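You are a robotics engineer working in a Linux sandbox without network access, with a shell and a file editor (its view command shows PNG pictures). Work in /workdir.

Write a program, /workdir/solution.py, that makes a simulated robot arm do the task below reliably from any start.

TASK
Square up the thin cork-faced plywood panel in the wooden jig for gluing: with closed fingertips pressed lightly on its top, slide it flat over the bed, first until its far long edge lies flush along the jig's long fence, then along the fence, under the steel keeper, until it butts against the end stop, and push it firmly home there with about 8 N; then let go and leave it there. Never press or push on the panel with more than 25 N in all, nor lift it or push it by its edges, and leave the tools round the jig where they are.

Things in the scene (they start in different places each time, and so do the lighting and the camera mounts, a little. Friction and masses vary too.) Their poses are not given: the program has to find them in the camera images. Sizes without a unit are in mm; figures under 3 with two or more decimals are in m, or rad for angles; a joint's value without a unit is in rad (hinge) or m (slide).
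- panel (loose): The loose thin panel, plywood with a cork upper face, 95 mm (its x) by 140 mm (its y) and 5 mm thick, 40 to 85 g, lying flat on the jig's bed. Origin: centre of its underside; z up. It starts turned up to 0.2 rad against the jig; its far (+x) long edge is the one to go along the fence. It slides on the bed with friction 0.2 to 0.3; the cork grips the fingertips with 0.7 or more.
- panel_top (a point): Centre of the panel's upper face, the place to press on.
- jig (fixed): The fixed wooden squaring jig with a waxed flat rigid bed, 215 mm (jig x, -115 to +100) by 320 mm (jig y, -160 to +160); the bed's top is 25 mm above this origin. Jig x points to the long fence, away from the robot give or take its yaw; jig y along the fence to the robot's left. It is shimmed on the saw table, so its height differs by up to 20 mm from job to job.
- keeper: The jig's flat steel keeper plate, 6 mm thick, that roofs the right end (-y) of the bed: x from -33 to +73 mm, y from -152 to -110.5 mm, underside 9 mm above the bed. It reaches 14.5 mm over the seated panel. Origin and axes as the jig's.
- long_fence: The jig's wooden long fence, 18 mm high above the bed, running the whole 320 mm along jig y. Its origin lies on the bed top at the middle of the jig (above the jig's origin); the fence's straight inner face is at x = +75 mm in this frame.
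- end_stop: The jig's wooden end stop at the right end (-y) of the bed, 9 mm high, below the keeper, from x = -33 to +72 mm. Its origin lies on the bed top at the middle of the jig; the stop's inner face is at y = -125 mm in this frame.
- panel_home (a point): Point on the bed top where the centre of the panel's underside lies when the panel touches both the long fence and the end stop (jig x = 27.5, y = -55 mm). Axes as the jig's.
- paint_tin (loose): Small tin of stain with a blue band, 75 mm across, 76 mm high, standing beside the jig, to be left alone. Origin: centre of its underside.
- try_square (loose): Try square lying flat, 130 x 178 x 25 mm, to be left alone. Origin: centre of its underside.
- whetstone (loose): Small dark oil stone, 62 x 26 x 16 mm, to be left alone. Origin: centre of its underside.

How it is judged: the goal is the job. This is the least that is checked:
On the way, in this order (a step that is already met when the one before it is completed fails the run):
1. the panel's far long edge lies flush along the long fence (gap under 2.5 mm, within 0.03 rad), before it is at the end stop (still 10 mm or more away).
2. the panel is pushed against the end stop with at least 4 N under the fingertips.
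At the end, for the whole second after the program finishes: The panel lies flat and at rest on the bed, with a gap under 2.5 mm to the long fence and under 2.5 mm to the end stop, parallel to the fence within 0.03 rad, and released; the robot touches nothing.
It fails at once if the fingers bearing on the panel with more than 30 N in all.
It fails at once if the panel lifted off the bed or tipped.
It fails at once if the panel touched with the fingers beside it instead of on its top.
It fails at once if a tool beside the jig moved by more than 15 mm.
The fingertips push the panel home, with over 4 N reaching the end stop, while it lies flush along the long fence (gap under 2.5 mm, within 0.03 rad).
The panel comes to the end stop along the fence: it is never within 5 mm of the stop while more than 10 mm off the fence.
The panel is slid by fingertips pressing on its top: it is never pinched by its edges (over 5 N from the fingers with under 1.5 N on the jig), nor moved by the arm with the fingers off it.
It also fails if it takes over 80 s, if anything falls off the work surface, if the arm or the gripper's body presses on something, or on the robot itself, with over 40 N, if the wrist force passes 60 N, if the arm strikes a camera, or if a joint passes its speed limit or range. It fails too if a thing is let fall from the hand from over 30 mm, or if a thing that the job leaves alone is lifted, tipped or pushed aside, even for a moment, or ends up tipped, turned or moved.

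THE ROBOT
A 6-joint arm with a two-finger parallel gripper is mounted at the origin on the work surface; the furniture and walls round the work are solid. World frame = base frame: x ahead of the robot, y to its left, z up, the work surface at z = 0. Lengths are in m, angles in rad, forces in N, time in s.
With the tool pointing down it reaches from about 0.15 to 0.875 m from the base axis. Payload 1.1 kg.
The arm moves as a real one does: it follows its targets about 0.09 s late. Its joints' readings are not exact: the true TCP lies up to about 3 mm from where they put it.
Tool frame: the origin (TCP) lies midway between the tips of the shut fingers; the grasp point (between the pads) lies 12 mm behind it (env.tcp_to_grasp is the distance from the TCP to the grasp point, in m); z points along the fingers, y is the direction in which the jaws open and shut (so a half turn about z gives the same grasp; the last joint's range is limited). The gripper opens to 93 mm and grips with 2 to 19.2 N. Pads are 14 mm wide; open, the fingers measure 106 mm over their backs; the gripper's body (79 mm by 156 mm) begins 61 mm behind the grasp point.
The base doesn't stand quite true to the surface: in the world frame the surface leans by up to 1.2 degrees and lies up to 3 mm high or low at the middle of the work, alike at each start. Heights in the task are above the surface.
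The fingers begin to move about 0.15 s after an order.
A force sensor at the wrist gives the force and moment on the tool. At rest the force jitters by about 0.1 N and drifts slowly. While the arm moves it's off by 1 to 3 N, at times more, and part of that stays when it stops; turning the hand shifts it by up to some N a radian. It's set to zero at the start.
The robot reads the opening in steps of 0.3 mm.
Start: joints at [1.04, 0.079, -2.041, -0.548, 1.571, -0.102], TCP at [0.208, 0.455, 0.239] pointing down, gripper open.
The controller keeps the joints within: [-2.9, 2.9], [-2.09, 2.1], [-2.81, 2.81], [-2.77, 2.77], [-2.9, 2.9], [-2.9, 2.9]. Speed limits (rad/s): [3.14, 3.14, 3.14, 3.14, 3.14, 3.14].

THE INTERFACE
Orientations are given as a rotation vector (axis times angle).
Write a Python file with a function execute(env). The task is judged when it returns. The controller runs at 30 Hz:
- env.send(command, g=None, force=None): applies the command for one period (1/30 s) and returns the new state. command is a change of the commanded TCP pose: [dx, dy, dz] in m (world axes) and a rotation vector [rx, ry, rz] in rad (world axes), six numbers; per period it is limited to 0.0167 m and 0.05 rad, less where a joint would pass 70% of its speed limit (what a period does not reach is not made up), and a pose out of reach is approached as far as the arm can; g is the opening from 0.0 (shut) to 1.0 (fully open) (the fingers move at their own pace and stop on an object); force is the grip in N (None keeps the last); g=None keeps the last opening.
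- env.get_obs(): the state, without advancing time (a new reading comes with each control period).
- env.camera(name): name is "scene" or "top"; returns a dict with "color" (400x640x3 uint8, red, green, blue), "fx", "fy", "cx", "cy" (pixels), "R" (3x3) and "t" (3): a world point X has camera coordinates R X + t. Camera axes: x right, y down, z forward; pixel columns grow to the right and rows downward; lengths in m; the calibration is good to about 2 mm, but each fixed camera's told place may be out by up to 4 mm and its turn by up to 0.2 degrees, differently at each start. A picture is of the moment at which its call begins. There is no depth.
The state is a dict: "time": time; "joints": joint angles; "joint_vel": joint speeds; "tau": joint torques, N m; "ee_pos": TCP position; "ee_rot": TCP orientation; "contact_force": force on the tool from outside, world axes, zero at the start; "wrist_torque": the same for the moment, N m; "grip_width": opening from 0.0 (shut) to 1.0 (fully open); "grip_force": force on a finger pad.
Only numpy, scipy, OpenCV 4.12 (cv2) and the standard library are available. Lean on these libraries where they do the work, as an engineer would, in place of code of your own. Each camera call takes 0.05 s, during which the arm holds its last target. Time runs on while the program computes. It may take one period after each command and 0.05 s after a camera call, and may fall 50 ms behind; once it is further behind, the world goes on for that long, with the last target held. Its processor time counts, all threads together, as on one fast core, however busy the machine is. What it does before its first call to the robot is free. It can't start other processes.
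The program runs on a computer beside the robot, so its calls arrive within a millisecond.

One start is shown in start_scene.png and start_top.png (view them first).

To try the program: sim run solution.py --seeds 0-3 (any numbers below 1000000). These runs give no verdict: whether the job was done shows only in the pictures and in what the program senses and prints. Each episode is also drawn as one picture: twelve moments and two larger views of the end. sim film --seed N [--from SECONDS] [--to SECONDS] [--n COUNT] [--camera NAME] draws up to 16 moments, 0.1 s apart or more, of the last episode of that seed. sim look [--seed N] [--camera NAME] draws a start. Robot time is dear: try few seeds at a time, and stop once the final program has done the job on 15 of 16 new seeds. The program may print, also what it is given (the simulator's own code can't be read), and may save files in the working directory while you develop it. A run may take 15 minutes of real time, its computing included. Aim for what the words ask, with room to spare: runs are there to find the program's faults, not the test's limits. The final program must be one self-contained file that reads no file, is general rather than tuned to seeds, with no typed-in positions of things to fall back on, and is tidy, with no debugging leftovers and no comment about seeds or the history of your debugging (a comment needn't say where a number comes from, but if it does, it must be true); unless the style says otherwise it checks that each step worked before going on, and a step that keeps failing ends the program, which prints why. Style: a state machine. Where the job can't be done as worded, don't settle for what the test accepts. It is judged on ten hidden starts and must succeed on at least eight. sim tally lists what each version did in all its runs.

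View /workdir/start_scene.png

View /workdir/start_top.png

```bash
cd /workdir; ls -la; sim --help; sim run --help; sim look --help; nproc; python3 -c "import cv2,scipy;print(cv2.__version__,scipy.__version__)"
```

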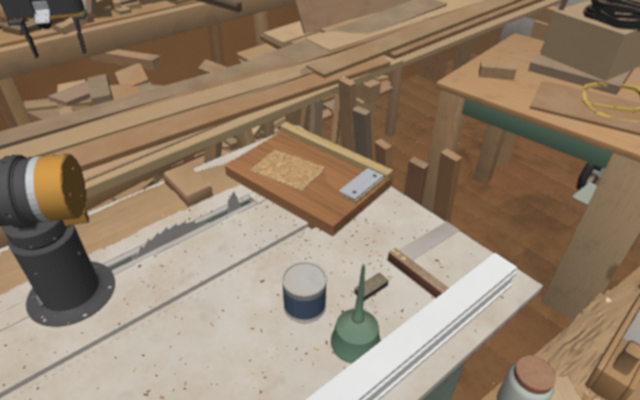

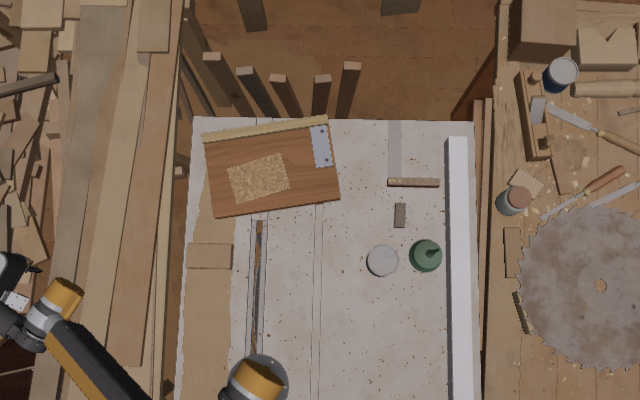

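```text
total 700
drwxr-xr-x  3 agent agent   4096 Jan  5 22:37 .
drwxr-xr-x 23 root  root    4096 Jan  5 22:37 ..
drwxr-xr-x  2 agent agent   4096 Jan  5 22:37 pics
-rw-r--r--  1 agent agent 350161 Jan  1  1970 start_scene.png
-rw-r--r--  1 agent agent 349128 Jan  1  1970 start_top.png
usage: sim [-h] {run,look,film,tally} ...

positional arguments:
  {run,look,film,tally}

options:
  -h, --help            show this help message and exit
usage: sim run [-h] [--seeds SEEDS] [--film] program

positional arguments:
  program

options:
  -h, --help     show this help message and exit
  --seeds SEEDS
  --film
usage: sim look [-h] [--seed SEED] [--camera CAMERA]

options:
  -h, --help       show this help message and exit
  --seed SEED
  --camera CAMERA
4
4.12.0 1.16.1
```

```bash
cd /workdir; mkdir -p dev; cat > dev/grab.py <<'E'
import numpy as np, pickle, time, os
def execute(env):
    o=env.get_obs()
    d={n:[env.camera(n) for _ in range(3)] for n in("top","scene")}
    d['obs']=o
    k=int(abs(d['top'][0]['t'][0]*1e7))%100000
    pickle.dump(d,open(f'/workdir/dev/cap_{k}.pkl','wb'))
    print(k,o,[a for a in dir(env) if a[0]!='_'])
    for n in("top","scene"):
        c=d[n][0]; print(n,c['fx'],c['fy'],c['cx'],c['cy'],-np.array(c['R']).T@c['t'],np.array(c['R'])[2])
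E
sim run dev/grab.py --seeds 0-7; ls dev pics; sim tally
```

```text
seed 0: ran (1.6 s)
  peaks (forces smoothed over 0.04 s; joint_speed as a share of its limit): {'wrist_N': 0.03, 'joint_speed': 0.0}
  printed:
    78614 {'time': 0.0, 'joints': array([ 1.0396971 ,  0.07891173, -2.04169509, -0.54761762,  1.57080202,
           -0.10231609]), 'joint_vel': array([ 6.30446345e-04, -4.64398563e-03, -9.53290676e-04, -1.53697723e-03,
           -8.44338599e-04,  3.31185221e-06]), 'tau': array([-5.07594072e-02, -1.23097417e+01,  8.54108655e+00, -1.68115831e+00,
           -5.25941750e-03,  5.90563924e-03]), 'ee_pos': array([0.20754856, 0.45419247, 0.23774429]), 'ee_rot': array([ 2.64237168,  1.69743212, -0.00307618]), 'contact_force': array([0., 0., 0.]), 'wrist_torque': array([-4.75420733e-05, -6.68932160e-04,  4.04644020e-04]), 'grip_force': 0.0, 'grip_width': 0.9984536082474226} ['Unreachable', 'camera', 'get_obs', 'send', 'tcp_to_grasp']
    top 551.2843491598443 551.2843491598443 318.33207695086315 196.76781932049113 [ 0.21510085 -0.12783165  1.35238546] [ 0.18495123 -0.0059151  -0.9827299 ]
    scene 487.6596033367724 487.6596033367724 315.0019447844554 206.07094802015615 [-0.03628842 -0.73453409  0.68770865] [ 0.4835406   0.58801403 -0.64840419]
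seed 1: ran (1.6 s)
  peaks (forces smoothed over 0.04 s; joint_speed as a share of its limit): {'wrist_N': 0.03, 'joint_speed': 0.0}
  printed:
    75317 {'time': 0.0, 'joints': array([ 1.0397046 ,  0.07891861, -2.04170555, -0.54762509,  1.57080414,
           -0.10229624]), 'joint_vel': array([-0.00039211, -0.00392316, -0.0007352 , -0.0009831 ,  0.00200111,
            0.00129354]), 'tau': array([-4.75443952e-02, -1.23291829e+01,  8.54842432e+00, -1.67895658e+00,
            1.11235681e-02,  1.37815393e-02]), 'ee_pos': array([0.20754343, 0.45419195, 0.2377371 ]), 'ee_rot': array([ 2.64237997,  1.69741439, -0.00309149]), 'contact_force': array([0., 0., 0.]), 'wrist_torque': array([0.0077533 , 0.00516857, 0.00292153]), 'grip_force': 0.0, 'grip_width': 0.9984536082474226} ['Unreachable', 'camera', 'get_obs', 'send', 'tcp_to_grasp']
    top 551.2843491598443 551.2843491598443 318.33207695086315 196.76781932049113 [ 0.21732917 -0.13928944  1.34952163] [ 0.16061971 -0.01214836 -0.9869416 ]
    scene 487.6596033367724 487.6596033367724 315.0019447844554 206.07094802015615 [-0.02094909 -0.71671438  0.69210341] [ 0.49526856  0.58349203 -0.64361953]
seed 2: ran (1.6 s)
  peaks (forces smoothed over 0.04 s; joint_speed as a share of its limit): {'wrist_N': 0.03, 'joint_speed': 0.0}
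  printed:
    53564 {'time': 0.0, 'joints': array([ 1.0397147 ,  0.07891887, -2.04170073, -0.54761832,  1.57079597,
           -0.10229022]), 'joint_vel': array([-0.00057651, -0.00484638,  0.00146784, -0.00038804,  0.00128461,
           -0.00108398]), 'tau': array([-5.07061471e-02, -1.23422515e+01,  8.54050716e+00, -1.68145387e+00,
           -3.91415461e-03, -1.07041331e-02]), 'ee_pos': array([0.20754054, 0.45419369, 0.23773822]), 'ee_rot': array([ 2.64236952,  1.69741531, -0.00308876]), 'contact_force': array([0., 0., 0.]), 'wrist_torque': array([-0.00011902,  0.00112639,  0.0008494 ]), 'grip_force': 0.0, 'grip_width': 0.9984536082474226} ['Unreachable', 'camera', 'get_obs', 'send', 'tcp_to_grasp']
    top 551.2843491598443 551.2843491598443 318.33207695086315 196.76781932049113 [ 0.20204682 -0.14574416  1.37629837] [ 0.17920854 -0.00190672 -0.98380926]
    scene 487.6596033367724 487.6596033367724 315.0019447844554 206.07094802015615 [-0.04023353 -0.73640054  0.69832146] [ 0.48872256  0.57897197 -0.6526421 ]
seed 3: ran (1.6 s)
  peaks (forces smoothed over 0.04 s; joint_speed as a share of its limit): {'wrist_N': 0.03, 'joint_speed': 0.0}
  printed:
    11839 {'time': 0.0, 'joints': array([ 1.03970743,  0.07891752, -2.04170822, -0.54761917,  1.57081424,
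           -0.1023002 ]), 'joint_vel': array([-8.20025340e-04, -3.44500372e-03,  6.89339788e-04, -9.36894672e-05,
            9.65086425e-05, -7.36731709e-04]), 'tau': array([-6.31147851e-02, -1.23642080e+01,  8.53716713e+00, -1.66482086e+00,
            3.08194591e-03, -2.15075511e-03]), 'ee_pos': array([0.20753926, 0.45419163, 0.23773553]), 'ee_rot': array([ 2.64237895,  1.69742636, -0.00310916]), 'contact_force': array([0., 0., 0.]), 'wrist_torque': array([-0.00610375,  0.00095601,  0.00465304]), 'grip_force': 0.0, 'grip_width': 0.9984536082474226} ['Unreachable', 'camera', 'get_obs', 'send', 'tcp_to_grasp']
    top 551.2843491598443 551.2843491598443 318.33207695086315 196.76781932049113 [ 0.21749469 -0.14631482  1.37152433] [ 1.67666626e-01 -3.46023206e-04 -9.85843691e-01]
    scene 487.6596033367724 487.6596033367724 315.0019447844554 206.07094802015615 [-0.03130105 -0.72515884  0.70232654] [ 0.48070627  0.5951694  -0.64396806]
seed 4: ran (1.6 s)
  peaks (forces smoothed over 0.04 s; joint_speed as a share of its limit): {'wrist_N': 0.03, 'joint_speed': 0.0}
  printed:
    19606 {'time': 0.0, 'joints': array([ 1.03970637,  0.07891893, -2.04170285, -0.54761315,  1.5708057 ,
           -0.10230071]), 'joint_vel': array([-0.0002706 , -0.00383367,  0.00010692, -0.0015816 , -0.00029387,
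            0.00035505]), 'tau': array([-5.32916995e-02, -1.23537546e+01,  8.53710072e+00, -1.67557455e+00,
           -1.71729862e-02, -8.13763094e-03]), 'ee_pos': array([0.20754168, 0.45419133, 0.23773644]), 'ee_rot': array([ 2.64237222,  1.69742105, -0.00310597]), 'contact_force': array([0., 0., 0.]), 'wrist_torque': array([ 0.00108276, -0.00202512,  0.00947655]), 'grip_force': 0.0, 'grip_width': 0.9984536082474226} ['Unreachable', 'camera', 'get_obs', 'send', 'tcp_to_grasp']
    top 551.2843491598443 551.2843491598443 318.33207695086315 196.76781932049113 [ 0.21878397 -0.13981224  1.34691356] [ 0.18778659 -0.01224816 -0.98213348]
    scene 487.6596033367724 487.6596033367724 315.0019447844554 206.07094802015615 [-0.0250531  -0.71305021  0.71173223] [ 0.4852581   0.56261086 -0.66932324]
seed 5: ran (1.6 s)
  peaks (forces smoothed over 0.04 s; joint_speed as a share of its limit): {'wrist_N': 0.03, 'joint_speed': 0.0}
  printed:
    40878 {'time': 0.0, 'joints': array([ 1.03970799,  0.07891097, -2.0417048 , -0.54763061,  1.57080713,
           -0.10231014]), 'joint_vel': array([ 2.92816928e-04, -2.62323746e-03, -1.93389799e-04, -2.24134500e-03,
            8.44360620e-04, -1.99376499e-05]), 'tau': array([-5.18252217e-02, -1.23809271e+01,  8.52225106e+00, -1.66874125e+00,
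           -2.11521346e-02,  6.87763796e-03]), 'ee_pos': array([0.2075421 , 0.4541942 , 0.23774206]), 'ee_rot': array([ 2.64237286,  1.69744208, -0.00307412]), 'contact_force': array([0., 0., 0.]), 'wrist_torque': array([-0.00912014, -0.00320766, -0.00077808]), 'grip_force': 0.0, 'grip_width': 0.9984536082474226} ['Unreachable', 'camera', 'get_obs', 'send', 'tcp_to_grasp']
    top 551.2843491598443 551.2843491598443 318.33207695086315 196.76781932049113 [ 0.19177421 -0.13975297  1.3779274 ] [ 0.19306055 -0.00827796 -0.98115192]
    scene 487.6596033367724 487.6596033367724 315.0019447844554 206.07094802015615 [-0.03220768 -0.70775257  0.69088344] [ 0.51222138  0.58482264 -0.62897674]
seed 6: ran (1.6 s)
  peaks (forces smoothed over 0.04 s; joint_speed as a share of its limit): {'wrist_N': 0.03, 'joint_speed': 0.0}
  printed:
    63506 {'time': 0.0, 'joints': array([ 1.03969642,  0.07890974, -2.04170507, -0.54762239,  1.57079348,
           -0.10229152]), 'joint_vel': array([-9.08367009e-04, -2.90893268e-03,  6.36451382e-04, -1.69835509e-03,
           -8.51001791e-05,  4.65370065e-04]), 'tau': array([-5.79018551e-02, -1.23553194e+01,  8.53952624e+00, -1.66168098e+00,
            1.02746106e-02,  6.60481027e-03]), 'ee_pos': array([0.20754883, 0.45418888, 0.23774134]), 'ee_rot': array([ 2.64238546,  1.69739386, -0.0030746 ]), 'contact_force': array([0., 0., 0.]), 'wrist_torque': array([ 0.00112804, -0.00610335,  0.00420848]), 'grip_force': 0.0, 'grip_width': 0.9984536082474226} ['Unreachable', 'camera', 'get_obs', 'send', 'tcp_to_grasp']
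    top 551.2843491598443 551.2843491598443 318.33207695086315 196.76781932049113 [ 0.20051651 -0.15819819  1.37372441] [ 0.17561085  0.00170036 -0.9844582 ]
    scene 487.6596033367724 487.6596033367724 315.0019447844554 206.07094802015615 [-0.01897154 -0.70758662  0.71379524] [ 0.48856297  0.57895359 -0.65277788]
seed 7: ran (1.6 s)
  peaks (forces smoothed over 0.04 s; joint_speed as a share of its limit): {'wrist_N': 0.03, 'joint_speed': 0.0}
  printed:
    63984 {'time': 0.0, 'joints': array([ 1.03969917,  0.07891918, -2.04170667, -0.54763349,  1.57080576,
           -0.10230771]), 'joint_vel': array([-0.00069864, -0.00412796,  0.00060564, -0.00078839,  0.00161475,
           -0.00085143]), 'tau': array([ -0.05367667, -12.33860403,   8.52750952,  -1.64754205,
            -0.01527422,  -0.02064263]), 'ee_pos': array([0.20754625, 0.45419207, 0.23773754]), 'ee_rot': array([ 2.64237864,  1.6974248 , -0.00308324]), 'contact_force': array([0., 0., 0.]), 'wrist_torque': array([ 0.00719233, -0.00250694, -0.00664071]), 'grip_force': 0.0, 'grip_width': 0.9984536082474226} ['Unreachable', 'camera', 'get_obs', 'send', 'tcp_to_grasp']
    top 551.2843491598443 551.2843491598443 318.33207695086315 196.76781932049113 [ 0.21851787 -0.1280254   1.34454491] [ 0.16507698 -0.03308884 -0.98572548]
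    scene 487.6596033367724 487.6596033367724 315.0019447844554 206.07094802015615 [-0.04895276 -0.72957075  0.68734059] [ 0.52289376  0.58026529 -0.62439915]
8 run
dev:
cap_11839.pkl
cap_19606.pkl
cap_40878.pkl
cap_53564.pkl
cap_63506.pkl
cap_63984.pkl
cap_75317.pkl
cap_78614.pkl
grab.py

pics:
version 1, dev/grab.py: 8 runs, on seeds 0-7; peak wrist force 0 N, highest fall 0 mm, largest shift of a thing to be left alone 0 mm
The program as it stands hasn't run.
```

```bash
cd /workdir/dev; i=0; for k in 78614 75317 53564 11839 19606 40878 63506 63984; do mv cap_$k.pkl s$i.pkl; i=$((i+1)); done
cat > v.py <<'E'
import pickle,numpy as np,cv2
T=[];S=[]
for i in range(8):
    d=pickle.load(open(f's{i}.pkl','rb'))
    a=np.array([c['color'] for c in d['top']],float); b=np.array([c['color'] for c in d['scene']],float)
    print(a.std(0,ddof=1).mean(),b.std(0,ddof=1).mean(),d['top'][0].keys())
    T.append(cv2.resize(d['top'][0]['color'][80:260,170:390,::-1],None,fx=2.2,fy=2.2,interpolation=cv2.INTER_CUBIC))
    S.append(cv2.resize(d['scene'][0]['color'][90:270,190:410,::-1],None,fx=2.2,fy=2.2,interpolation=cv2.INTER_CUBIC))
cv2.imwrite('m.png',np.vstack([np.hstack(T[:4]),np.hstack(S[:4]),np.hstack(T[4:]),np.hstack(S[4:])]))
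d=pickle.load(open('s0.pkl','rb'))
cv2.imwrite('z.png',np.vstack([cv2.resize(d['top'][0]['color'][105:230,180:370,::-1],None,fx=6,fy=6,interpolation=cv2.INTER_CUBIC),cv2.resize(d['scene'][0]['color'][115:240,215:405,::-1],None,fx=6,fy=6,interpolation=cv2.INTER_CUBIC)]))
E
python3 v.py
```

View /workdir/dev/m.png

View /workdir/dev/z.png

```text
0.8557813539363655 0.7233998050539183 dict_keys(['color', 'fx', 'fy', 'cx', 'cy', 'R', 't'])
0.8810073627225419 0.7365964879046093 dict_keys(['color', 'fx', 'fy', 'cx', 'cy', 'R', 't'])
0.8766089119703053 0.7524679873205387 dict_keys(['color', 'fx', 'fy', 'cx', 'cy', 'R', 't'])
0.8841930658023076 0.7681968292667075 dict_keys(['color', 'fx', 'fy', 'cx', 'cy', 'R', 't'])
0.8800126124620538 0.7434291090864776 dict_keys(['color', 'fx', 'fy', 'cx', 'cy', 'R', 't'])
0.9029176335489116 0.762285484009384 dict_keys(['color', 'fx', 'fy', 'cx', 'cy', 'R', 't'])
0.9079978136063213 0.7836764971624478 dict_keys(['color', 'fx', 'fy', 'cx', 'cy', 'R', 't'])
0.8868826550943536 0.7426653697208704 dict_keys(['color', 'fx', 'fy', 'cx', 'cy', 'R', 't'])
```

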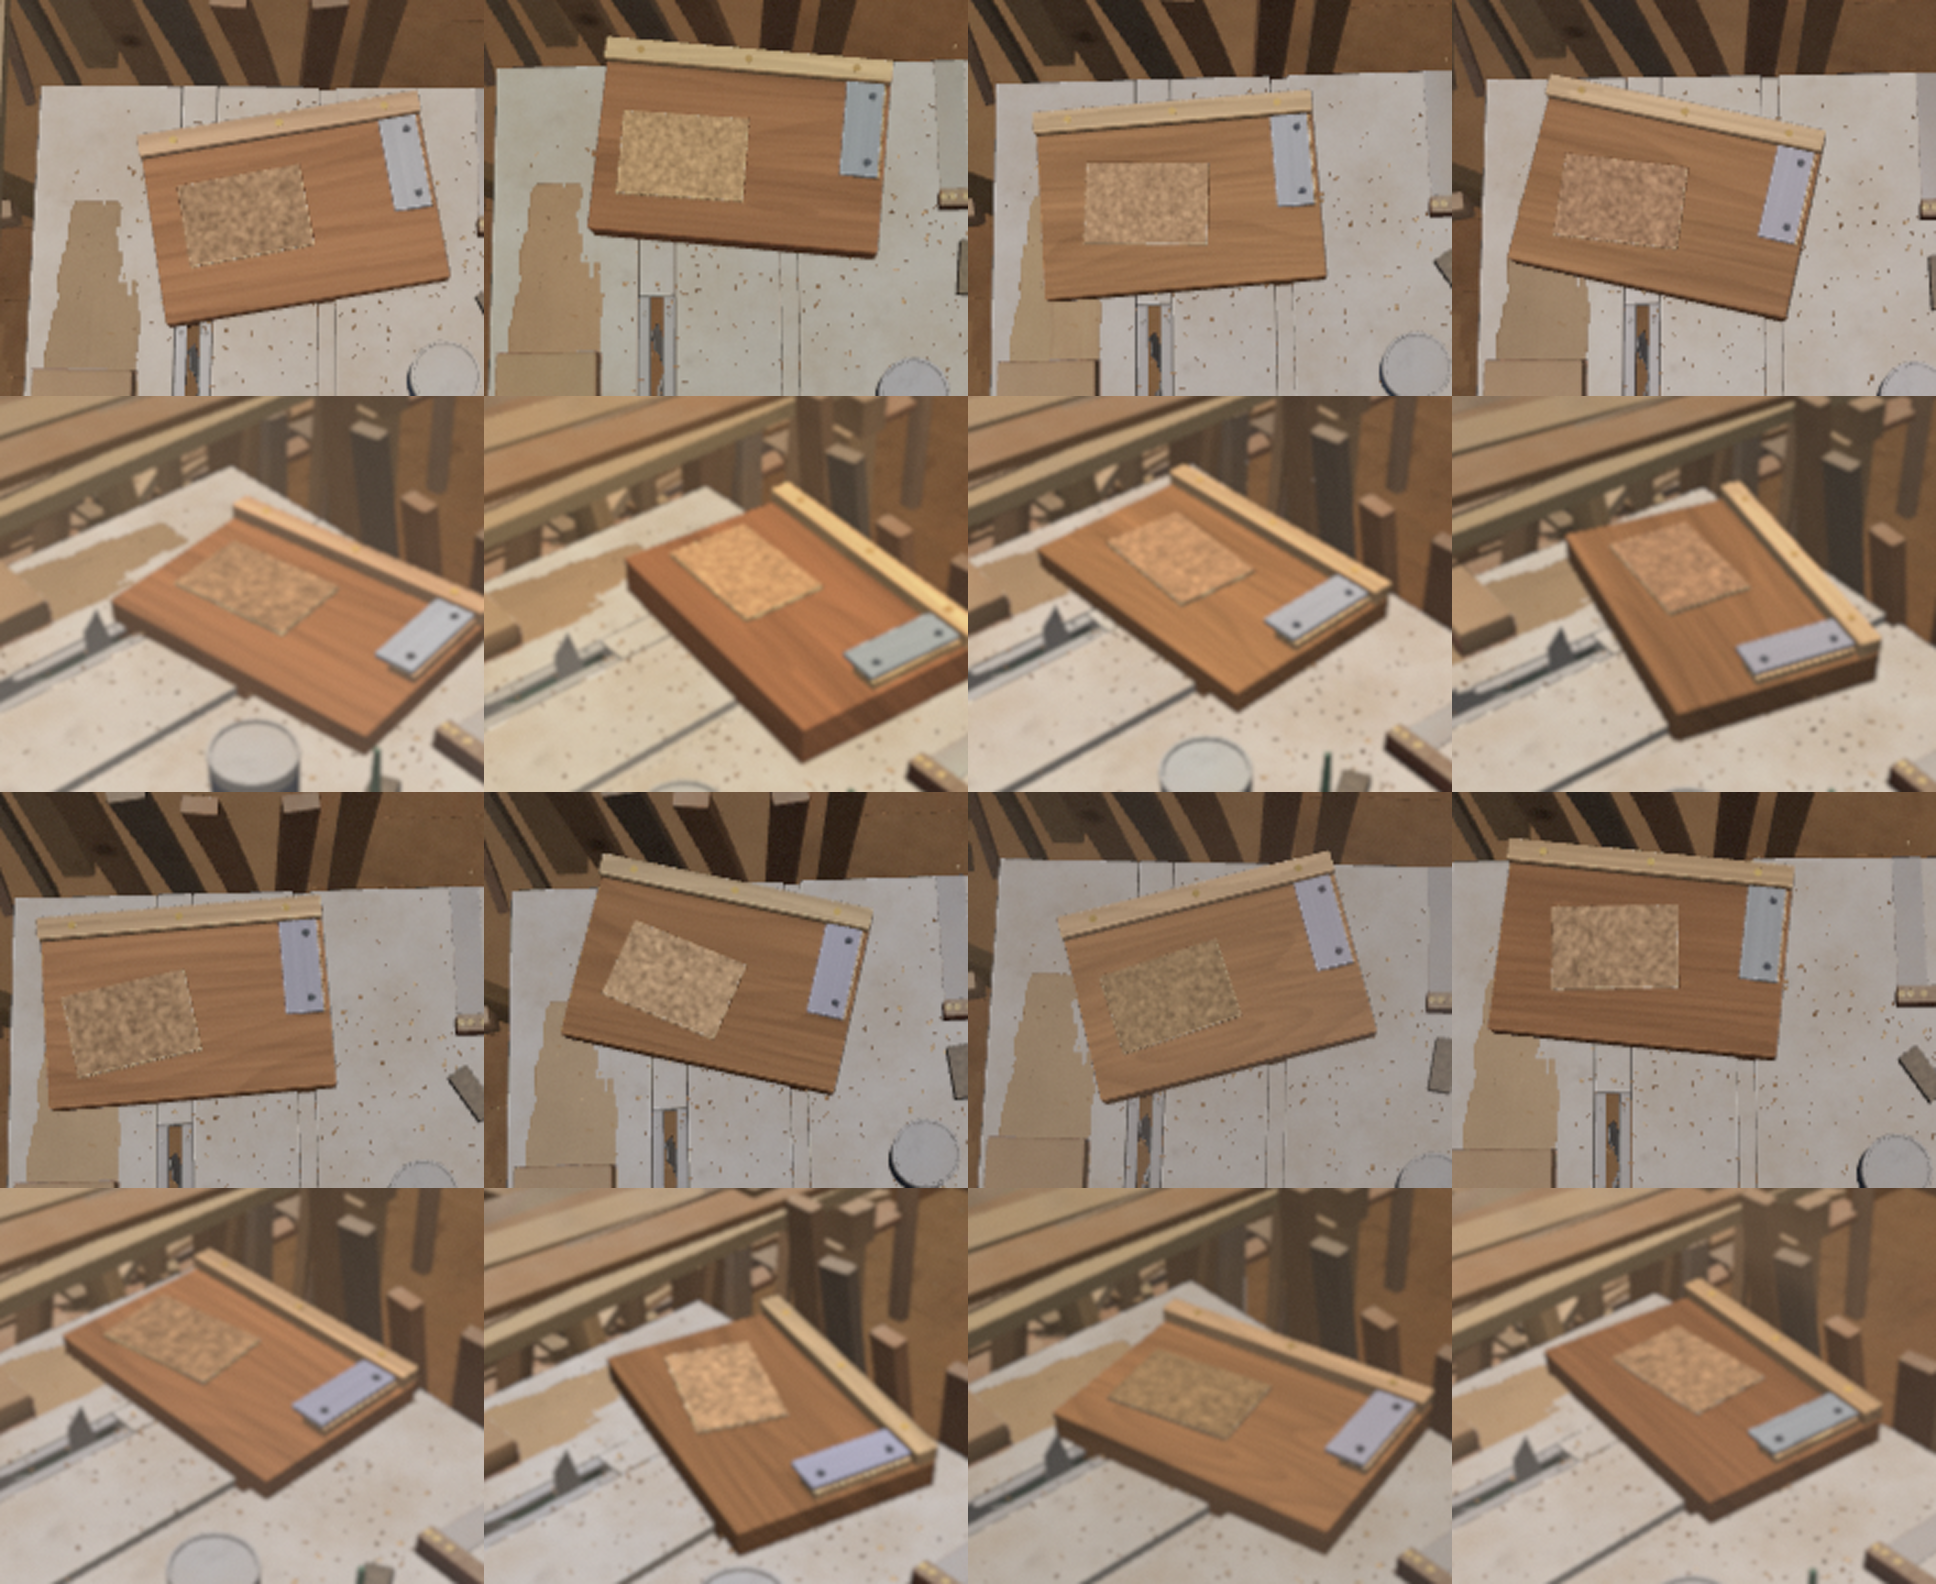

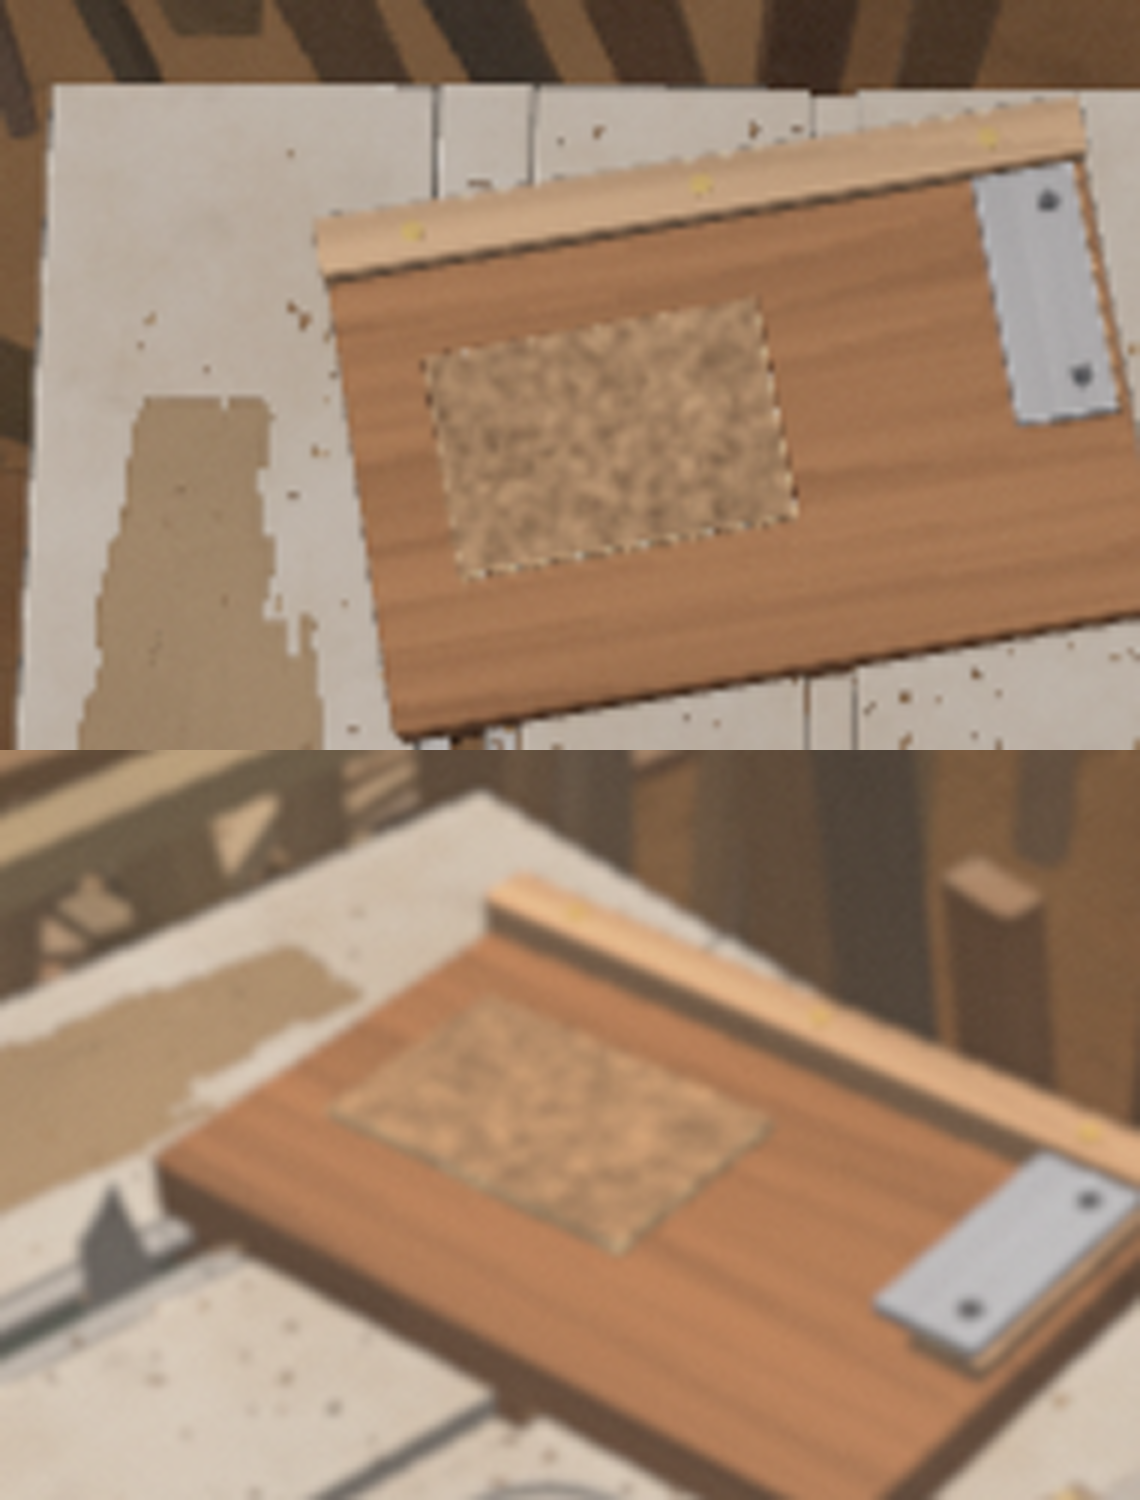

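```bash
cd /workdir/dev; cat > vision.py <<'E'
"""Square a cork-faced panel up in a jig by sliding it under closed fingertips.

The cameras give the jig's pose and the panel's pose in the jig; the wrist force
finds the panel's top, the fence and the end stop. Units are m, rad, N and s.
The jig frame used here has its origin on the bed top, at the middle of the jig.
"""
from dataclasses import dataclass

import cv2
import numpy as np
from scipy.ndimage import map_coordinates
from scipy.optimize import least_squares
from scipy.spatial.transform import Rotation

# Geometry of the job, in the jig frame.
BED_X, BED_Y = (-0.115, 0.100), (-0.160, 0.160)
BED_HEIGHTS = np.arange(0.005, 0.070, 0.002)     # searched range, above z = 0
FENCE_X, FENCE_TOP = 0.075, 0.018
STOP_Y = -0.125
KEEPER_X, KEEPER_Y, KEEPER_TOP = (-0.033, 0.073), (-0.152, -0.1105), 0.015
PANEL_HALF, PANEL_TOP = np.array([0.0475, 0.070]), 0.005
HOME = np.array([FENCE_X - PANEL_HALF[0], STOP_Y + PANEL_HALF[1]])

RED, BLUE = 0, 2


class StepFailed(Exception):
    """A step did not have the effect it should have."""


# ---------------------------------------------------------------- vision

@dataclass
class Frame:
    """A level frame: its origin and yaw in the parent frame."""
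    origin: np.ndarray
    yaw: float

    @property
    def axes(self):
        c, s = np.cos(self.yaw), np.sin(self.yaw)
        return np.array([[c, -s, 0], [s, c, 0], [0, 0, 1]])

    def to_parent(self, points):
        return np.asarray(points) @ self.axes.T + self.origin

    def to_local(self, points):
        return (np.asarray(points) - self.origin) @ self.axes


class View:
    """One camera's picture, averaged over a few shots, with its calibration."""

    def __init__(self, env, name):
        shots = [env.camera(name) for _ in range(3)]
        self.image = np.mean([s["color"] for s in shots], axis=0, dtype=np.float32)
        self.rotation, self.shift = np.asarray(shots[0]["R"]), np.asarray(shots[0]["t"])
        self.focal = np.array([shots[0]["fx"], shots[0]["fy"]])
        self.centre = np.array([shots[0]["cx"], shots[0]["cy"]])

    def project(self, points):
        p = points @ self.rotation.T + self.shift
        return p[..., :2] / p[..., 2:] * self.focal + self.centre

    def colours(self, grid):
        """Colours seen at a two-dimensional grid of world points."""
        return cv2.remap(self.image, self.project(grid).astype(np.float32), None,
                         cv2.INTER_LINEAR, borderMode=cv2.BORDER_REPLICATE)


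def level_grid(x_range, y_range, z, step):
    x, y = np.meshgrid(np.arange(x_range[0], x_range[1] + step / 2, step),
                       np.arange(y_range[0], y_range[1] + step / 2, step), indexing="ij")
    return np.dstack([x, y, np.full_like(x, z)])


def within(points, x_range, y_range, margin=0.0):
    x, y = points[..., 0], points[..., 1]
    return ((x > x_range[0] - margin) & (x < x_range[1] + margin)
            & (y > y_range[0] - margin) & (y < y_range[1] + margin))


def on_panel(points, margin=0.0):
    return np.all(np.abs(points[..., :2]) < PANEL_HALF + margin, axis=-1)


def best_match(feature, grid, pattern, radius, yaws):
    """The frame in which pattern(points) correlates best with a feature map on grid."""
    step = grid[1, 0, 0] - grid[0, 0, 0]
    patch = level_grid((-radius, radius), (-radius, radius), 0.0, step)
    half = len(patch) // 2
    candidates = []
    for yaw in yaws:
        template = pattern(Frame(np.zeros(3), yaw).to_local(patch)).astype(np.float32)
        scores = cv2.matchTemplate(feature.astype(np.float32), template, cv2.TM_CCORR)
        _, score, _, (col, row) = cv2.minMaxLoc(scores)
        candidates.append((score, Frame(grid[row + half, col + half], yaw)))
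    return max(candidates, key=lambda c: c[0])


def contrast(high, low):
    """Weights that take the mean over one mask less the mean over another."""
    return high / high.sum() - low / low.sum()


class Edge:
    """A straight model edge, cut into short pieces, across which a feature image of
    a view rises in the direction `rising`."""
    PIECE, SAMPLES = 0.020, 10

    def __init__(self, view, feature, start, end, rising):
        pieces = max(1, round(np.linalg.norm(np.subtract(end, start)) / self.PIECE))
        self.points = np.linspace(start, end, pieces * self.SAMPLES).reshape(pieces, -1, 3)
        self.view, self.feature, self.rising = view, feature, np.append(rising, 0.0)

    def pixels(self, frame):
        return self.view.project(frame.to_parent(self.points))

    def normal(self, frame):
        pixels = self.pixels(frame)
        along = pixels[-1, -1] - pixels[0, 0]
        normal = np.array([-along[1], along[0]]) / np.linalg.norm(along)
        beside = self.view.project(frame.to_parent(self.points[0, 0] + 0.001 * self.rising))
        return normal * np.sign(normal @ (beside - pixels[0, 0]))

    def rise(self, frame, offsets):
        """The feature's rise across each piece, at each offset (pixels) from the edge."""
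        pixels, normal = self.pixels(frame), self.normal(frame)

        def level(shifts):
            at = pixels[:, :, None] + shifts[:, None] * normal
            return map_coordinates(self.feature, [at[..., 1], at[..., 0]],
                                   order=1, mode="nearest").mean(axis=1)
        return level(offsets + 0.75) - level(offsets - 0.75)


def fit_edges(edges, frame_of, params):
    """Fit the pose parameters to the edges; also give the share of pieces that agree."""
    for reach in (3.5, 2.5, 2.5):
        frame = frame_of(params)
        offsets = np.arange(-reach, reach + 0.05, 0.1)
        seen = []
        for edge in edges:
            normal = edge.normal(frame)
            found = offsets[edge.rise(frame, offsets).argmax(axis=1)]
            seen.append((edge, normal, edge.pixels(frame).mean(axis=1) @ normal + found))

        def misfit(p):
            return np.concatenate([edge.pixels(frame_of(p)).mean(axis=1) @ normal - place
                                   for edge, normal, place in seen])
        fit = least_squares(misfit, params, loss="soft_l1", f_scale=0.4, x_scale="jac")
        params = fit.x
    return params, np.mean(np.abs(fit.fun) < 1.0)


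def jig_edges(view, oblique):
    """The jig's clear edges; an oblique view also shows the bed's shaded sides."""
    red, blue = view.image[..., RED], view.image[..., BLUE]
    (kx0, kx1), (ky0, ky1), kz = KEEPER_X, KEEPER_Y, KEEPER_TOP
    x0, (y0, y1), trim = BED_X[0], BED_Y, 0.006
    edges = [
        Edge(view, red, (FENCE_X, ky1 + trim, FENCE_TOP), (FENCE_X, y1 - trim, FENCE_TOP), (1, 0)),
        Edge(view, blue, (kx0 + trim, ky1, kz), (kx1 - trim, ky1, kz), (0, -1)),
        Edge(view, blue, (kx0 + trim, ky0, kz), (kx1 - trim, ky0, kz), (0, 1)),
        Edge(view, blue, (kx0, ky0 + trim, kz), (kx0, ky1 - trim, kz), (1, 0)),
        Edge(view, blue, (x0 + trim, y1, 0), (FENCE_X - trim, y1, 0), (0, 1))]
    if oblique:
        edges += [Edge(view, red, (x0, y0 + trim, 0), (x0, y1 - trim, 0), (1, 0)),
                  Edge(view, red, (x0 + trim, y0, 0), (kx0 - trim, y0, 0), (0, 1))]
    return edges


def jig_pattern(points):
    """Weights on colour saturation: a brown bed, with a grey keeper, on a pale table."""
    keeper = within(points, KEEPER_X, KEEPER_Y)
    jig = within(points, BED_X, BED_Y)
    by_keeper = within(points, KEEPER_X, KEEPER_Y, 0.02) & jig & ~keeper
    table = within(points, BED_X, BED_Y, 0.02) & ~jig & (points[..., 0] < FENCE_X)
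    return contrast(jig & ~keeper, table) + contrast(by_keeper, keeper)


def find_jig(top, scene):
    """The jig's frame in the world: its place from the top view, its height from both."""
    grid = level_grid((0.0, 1.1), (-0.7, 0.7), BED_HEIGHTS.mean(), 0.004)
    rgb = top.colours(grid)
    saturation = (rgb[..., RED] - rgb[..., BLUE]) / (rgb[..., RED] + rgb[..., BLUE] + 20)
    _, jig = best_match(saturation, grid, jig_pattern, 0.22, np.arange(-0.6, 0.61, 0.03))

    def fit_from_top(start):
        def frame_of(p):
            return Frame(np.array([p[0], p[1], start.origin[2]]), p[2])
        params, agreement = fit_edges(jig_edges(top, False), frame_of,
                                      [*start.origin[:2], start.yaw])
        return frame_of(params), agreement

    jig, _ = fit_from_top(jig)
    ray = jig.origin + top.rotation.T @ top.shift
    on_ray = [Frame(jig.origin + ray * (z - jig.origin[2]) / ray[2], jig.yaw) for z in BED_HEIGHTS]
    edges, slack = jig_edges(scene, True), np.arange(-3.0, 3.1, 0.5)
    nearness = np.exp(-0.5 * (slack / 2.5) ** 2)
    jig = max(on_ray, key=lambda f: sum((e.rise(f, slack) * nearness).max(axis=1).sum()
                                        for e in edges))
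    jig, agreement = fit_from_top(jig)
    print("DBG jig", agreement)
    if agreement < 0.7:
        raise StepFailed("the jig is not to be seen clearly")
    return jig


def find_panel(top, jig):
    """The panel's frame in the jig frame, with its origin at the centre of its top."""
    grid = level_grid((-0.18, 0.14), (-0.18, 0.22), PANEL_TOP, 0.002)
    bare = (within(grid, (BED_X[0], FENCE_X), BED_Y, -0.005)
            & ~within(grid, KEEPER_X, KEEPER_Y, 0.008))
    rgb = top.colours(jig.to_parent(grid))

    # The bed's grain runs along jig y, so only the speckled cork varies that way.
    speckle = np.abs(np.gradient(np.log(rgb.sum(axis=2) + 1), axis=1))
    speckle = np.minimum(speckle / np.percentile(speckle[bare], 85), 1.0)
    speckle = np.where(bare, speckle, speckle[bare].mean())
    score, panel = best_match(speckle, grid,
                              lambda p: contrast(on_panel(p), on_panel(p, 0.015) & ~on_panel(p)),
                              0.1, np.arange(-0.36, 0.37, 0.02))

    # Learn the colour mix that best tells cork from bed in this light, and fit to its edges.
    local = panel.to_local(grid)
    cork = rgb[bare & on_panel(local, -0.006)]
    bed = rgb[bare & on_panel(local, 0.03) & ~on_panel(local, 0.008)]
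    mix = np.linalg.solve(np.cov(cork.T) + np.cov(bed.T) + 0.1 * np.eye(3),
                          cork.mean(axis=0) - bed.mean(axis=0))
    corkiness = top.image @ mix
    edges = []
    for outward in np.array([(1, 0), (-1, 0), (0, 1), (0, -1)]):
        middle = np.append(outward * PANEL_HALF, 0)
        along = np.append(outward[::-1] * (PANEL_HALF - 0.005), 0)
        ends = panel.to_parent([middle - along, middle + along])
        hidden = ends[:, 0].min() > FENCE_X - 0.012 or ends[:, 1].max() < KEEPER_Y[1] + 0.012
        if not hidden:
            edges.append(Edge(top, corkiness, middle - along, middle + along, -outward))

    def frame_of(p):
        return Frame(jig.to_parent([p[0], p[1], PANEL_TOP]), jig.yaw + p[2])
    (x, y, yaw), agreement = fit_edges(edges, frame_of, [*panel.origin[:2], panel.yaw])
    print("DBG panel", score, agreement, panel.origin[:2]-[x,y], panel.yaw-yaw); top.dbg=corkiness
    if score < 0.15 or agreement < 0.6:
        raise StepFailed("the panel is not to be seen clearly on the bed")
    return Frame(np.array([x, y, PANEL_TOP]), yaw)


def gaps(panel):
    """The widest gaps between the panel's edges and the fence, and the end stop."""
    hx, hy = PANEL_HALF
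    corners = panel.to_parent([(hx, hy, 0), (hx, -hy, 0), (-hx, -hy, 0)])
    return FENCE_X - corners[:2, 0].min(), corners[1:, 1].max() - STOP_Y

E
cat > tv.py <<'E'
import pickle,time,sys,glob
from vision import *
np.set_printoptions(precision=4,suppress=True)
class E:
    def __init__(s,d): s.d=d;s.i=0
    def camera(s,n): s.i+=1; return s.d[n][s.i%3]
rows=[]
for f in sys.argv[1:]:
    e=E(pickle.load(open(f,'rb'))); t=time.process_time()
    top,sc=View(e,'top'),View(e,'scene'); j=find_jig(top,sc); p=find_panel(top,j)
    print(f,j,p,round(time.process_time()-t,2))
    ims=[]
    for v,img in((top,top.image),(sc,sc.image),(top,None)):
        c=v.project(j.origin).astype(int)-[90,65]
        if img is None:
            g=top.dbg; pc=top.project(j.to_parent(p.origin)).astype(int); w=g[pc[1]-24:pc[1]+24,pc[0]-30:pc[0]+45]; lo,hi=np.percentile(w,[5,95]); img=np.dstack([np.clip((g-lo)/(hi-lo)*200+20,0,255)]*3)
        im=cv2.resize(img[c[1]:c[1]+130,c[0]:c[0]+180,::-1].astype(np.uint8),None,fx=2.7,fy=2.7,interpolation=cv2.INTER_CUBIC)
        pts=[ed.pixels(j).mean(1) for ed in jig_edges(v,True)]+[v.project(j.to_parent(p.to_parent([(a*.0475,b*.07,0) for a in(-1,0,1) for b in(-1,0,1)])))]
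        for q in np.vstack(pts): cv2.circle(im,tuple(np.round((q-c+.5)*2.7-.5).astype(int).tolist()),1,(0,255,0),-1)
        ims.append(im)
    rows.append(np.vstack(ims))
cv2.imwrite('m.png',np.vstack([np.hstack(rows[:4]),np.hstack(rows[4:8])]))
E
python3 tv.py s?.pkl
```

View /workdir/dev/m.png

```text
DBG jig 1.0
DBG panel 0.4834606945514679 1.0 [-0.0009 -0.0024] -0.039107411743028175
s0.pkl Frame(origin=array([ 0.5302, -0.0962,  0.023 ]), yaw=np.float64(0.17117736693464364)) Frame(origin=array([-0.0091,  0.0544,  0.005 ]), yaw=np.float64(0.019107411743028494)) 0.25
DBG jig 1.0
DBG panel 0.4737693965435028 1.0 [-0.0005 -0.0012] 0.01948398023065622
s1.pkl Frame(origin=array([ 0.5642, -0.0816,  0.043 ]), yaw=np.float64(-0.10543316405232361)) Frame(origin=array([-0.0255,  0.0632,  0.005 ]), yaw=np.float64(0.020516019769344147)) 0.24
DBG jig 1.0
DBG panel 0.4498783349990845 1.0 [ 0.0015 -0.0042] 0.009826364191820952
s2.pkl Frame(origin=array([ 0.533, -0.018,  0.023]), yaw=np.float64(0.057004689658542544)) Frame(origin=array([-0.0155,  0.0382,  0.005 ]), yaw=np.float64(-0.08982636419182069)) 0.24
DBG jig 1.0
DBG panel 0.4616421163082123 1.0 [-0.0003  0.0007] 0.005081037539514388
s3.pkl Frame(origin=array([ 0.5247, -0.0237,  0.035 ]), yaw=np.float64(-0.2252092947881744)) Frame(origin=array([-0.0257,  0.0493,  0.005 ]), yaw=np.float64(0.09491896246048603)) 0.23
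DBG jig 1.0
DBG panel 0.5039113163948059 1.0 [-0.0007 -0.0023] -0.008420568447756183
s4.pkl Frame(origin=array([ 0.5385, -0.0002,  0.021 ]), yaw=np.float64(0.05752267978532086)) Frame(origin=array([-0.0273,  0.0623,  0.005 ]), yaw=np.float64(0.14842056844775664)) 0.24
DBG jig 1.0
DBG panel 0.42185574769973755 1.0 [-0.0011  0.0053] 0.0007856767974345202
s5.pkl Frame(origin=array([ 0.5583, -0.0497,  0.029 ]), yaw=np.float64(-0.2510210464832816)) Frame(origin=array([-0.0269,  0.0467,  0.005 ]), yaw=np.float64(-0.18078567679743435)) 0.24
DBG jig 1.0
DBG panel 0.47961318492889404 1.0 [-0.0001 -0.003 ] 0.0100540427354322
s6.pkl Frame(origin=array([ 0.5282, -0.064 ,  0.039 ]), yaw=np.float64(0.27998589085775655)) Frame(origin=array([-0.0179,  0.057 ,  0.005 ]), yaw=np.float64(0.0699459572645682)) 0.25
DBG jig 0.9393939393939394
DBG panel 0.47003409266471863 1.0 [0.0018 0.0036] -0.005423456646306918
s7.pkl Frame(origin=array([ 0.5615, -0.0232,  0.029 ]), yaw=np.float64(-0.10915431465581606)) Frame(origin=array([-0.0098,  0.0304,  0.005 ]), yaw=np.float64(0.12542345664630736)) 0.25
```

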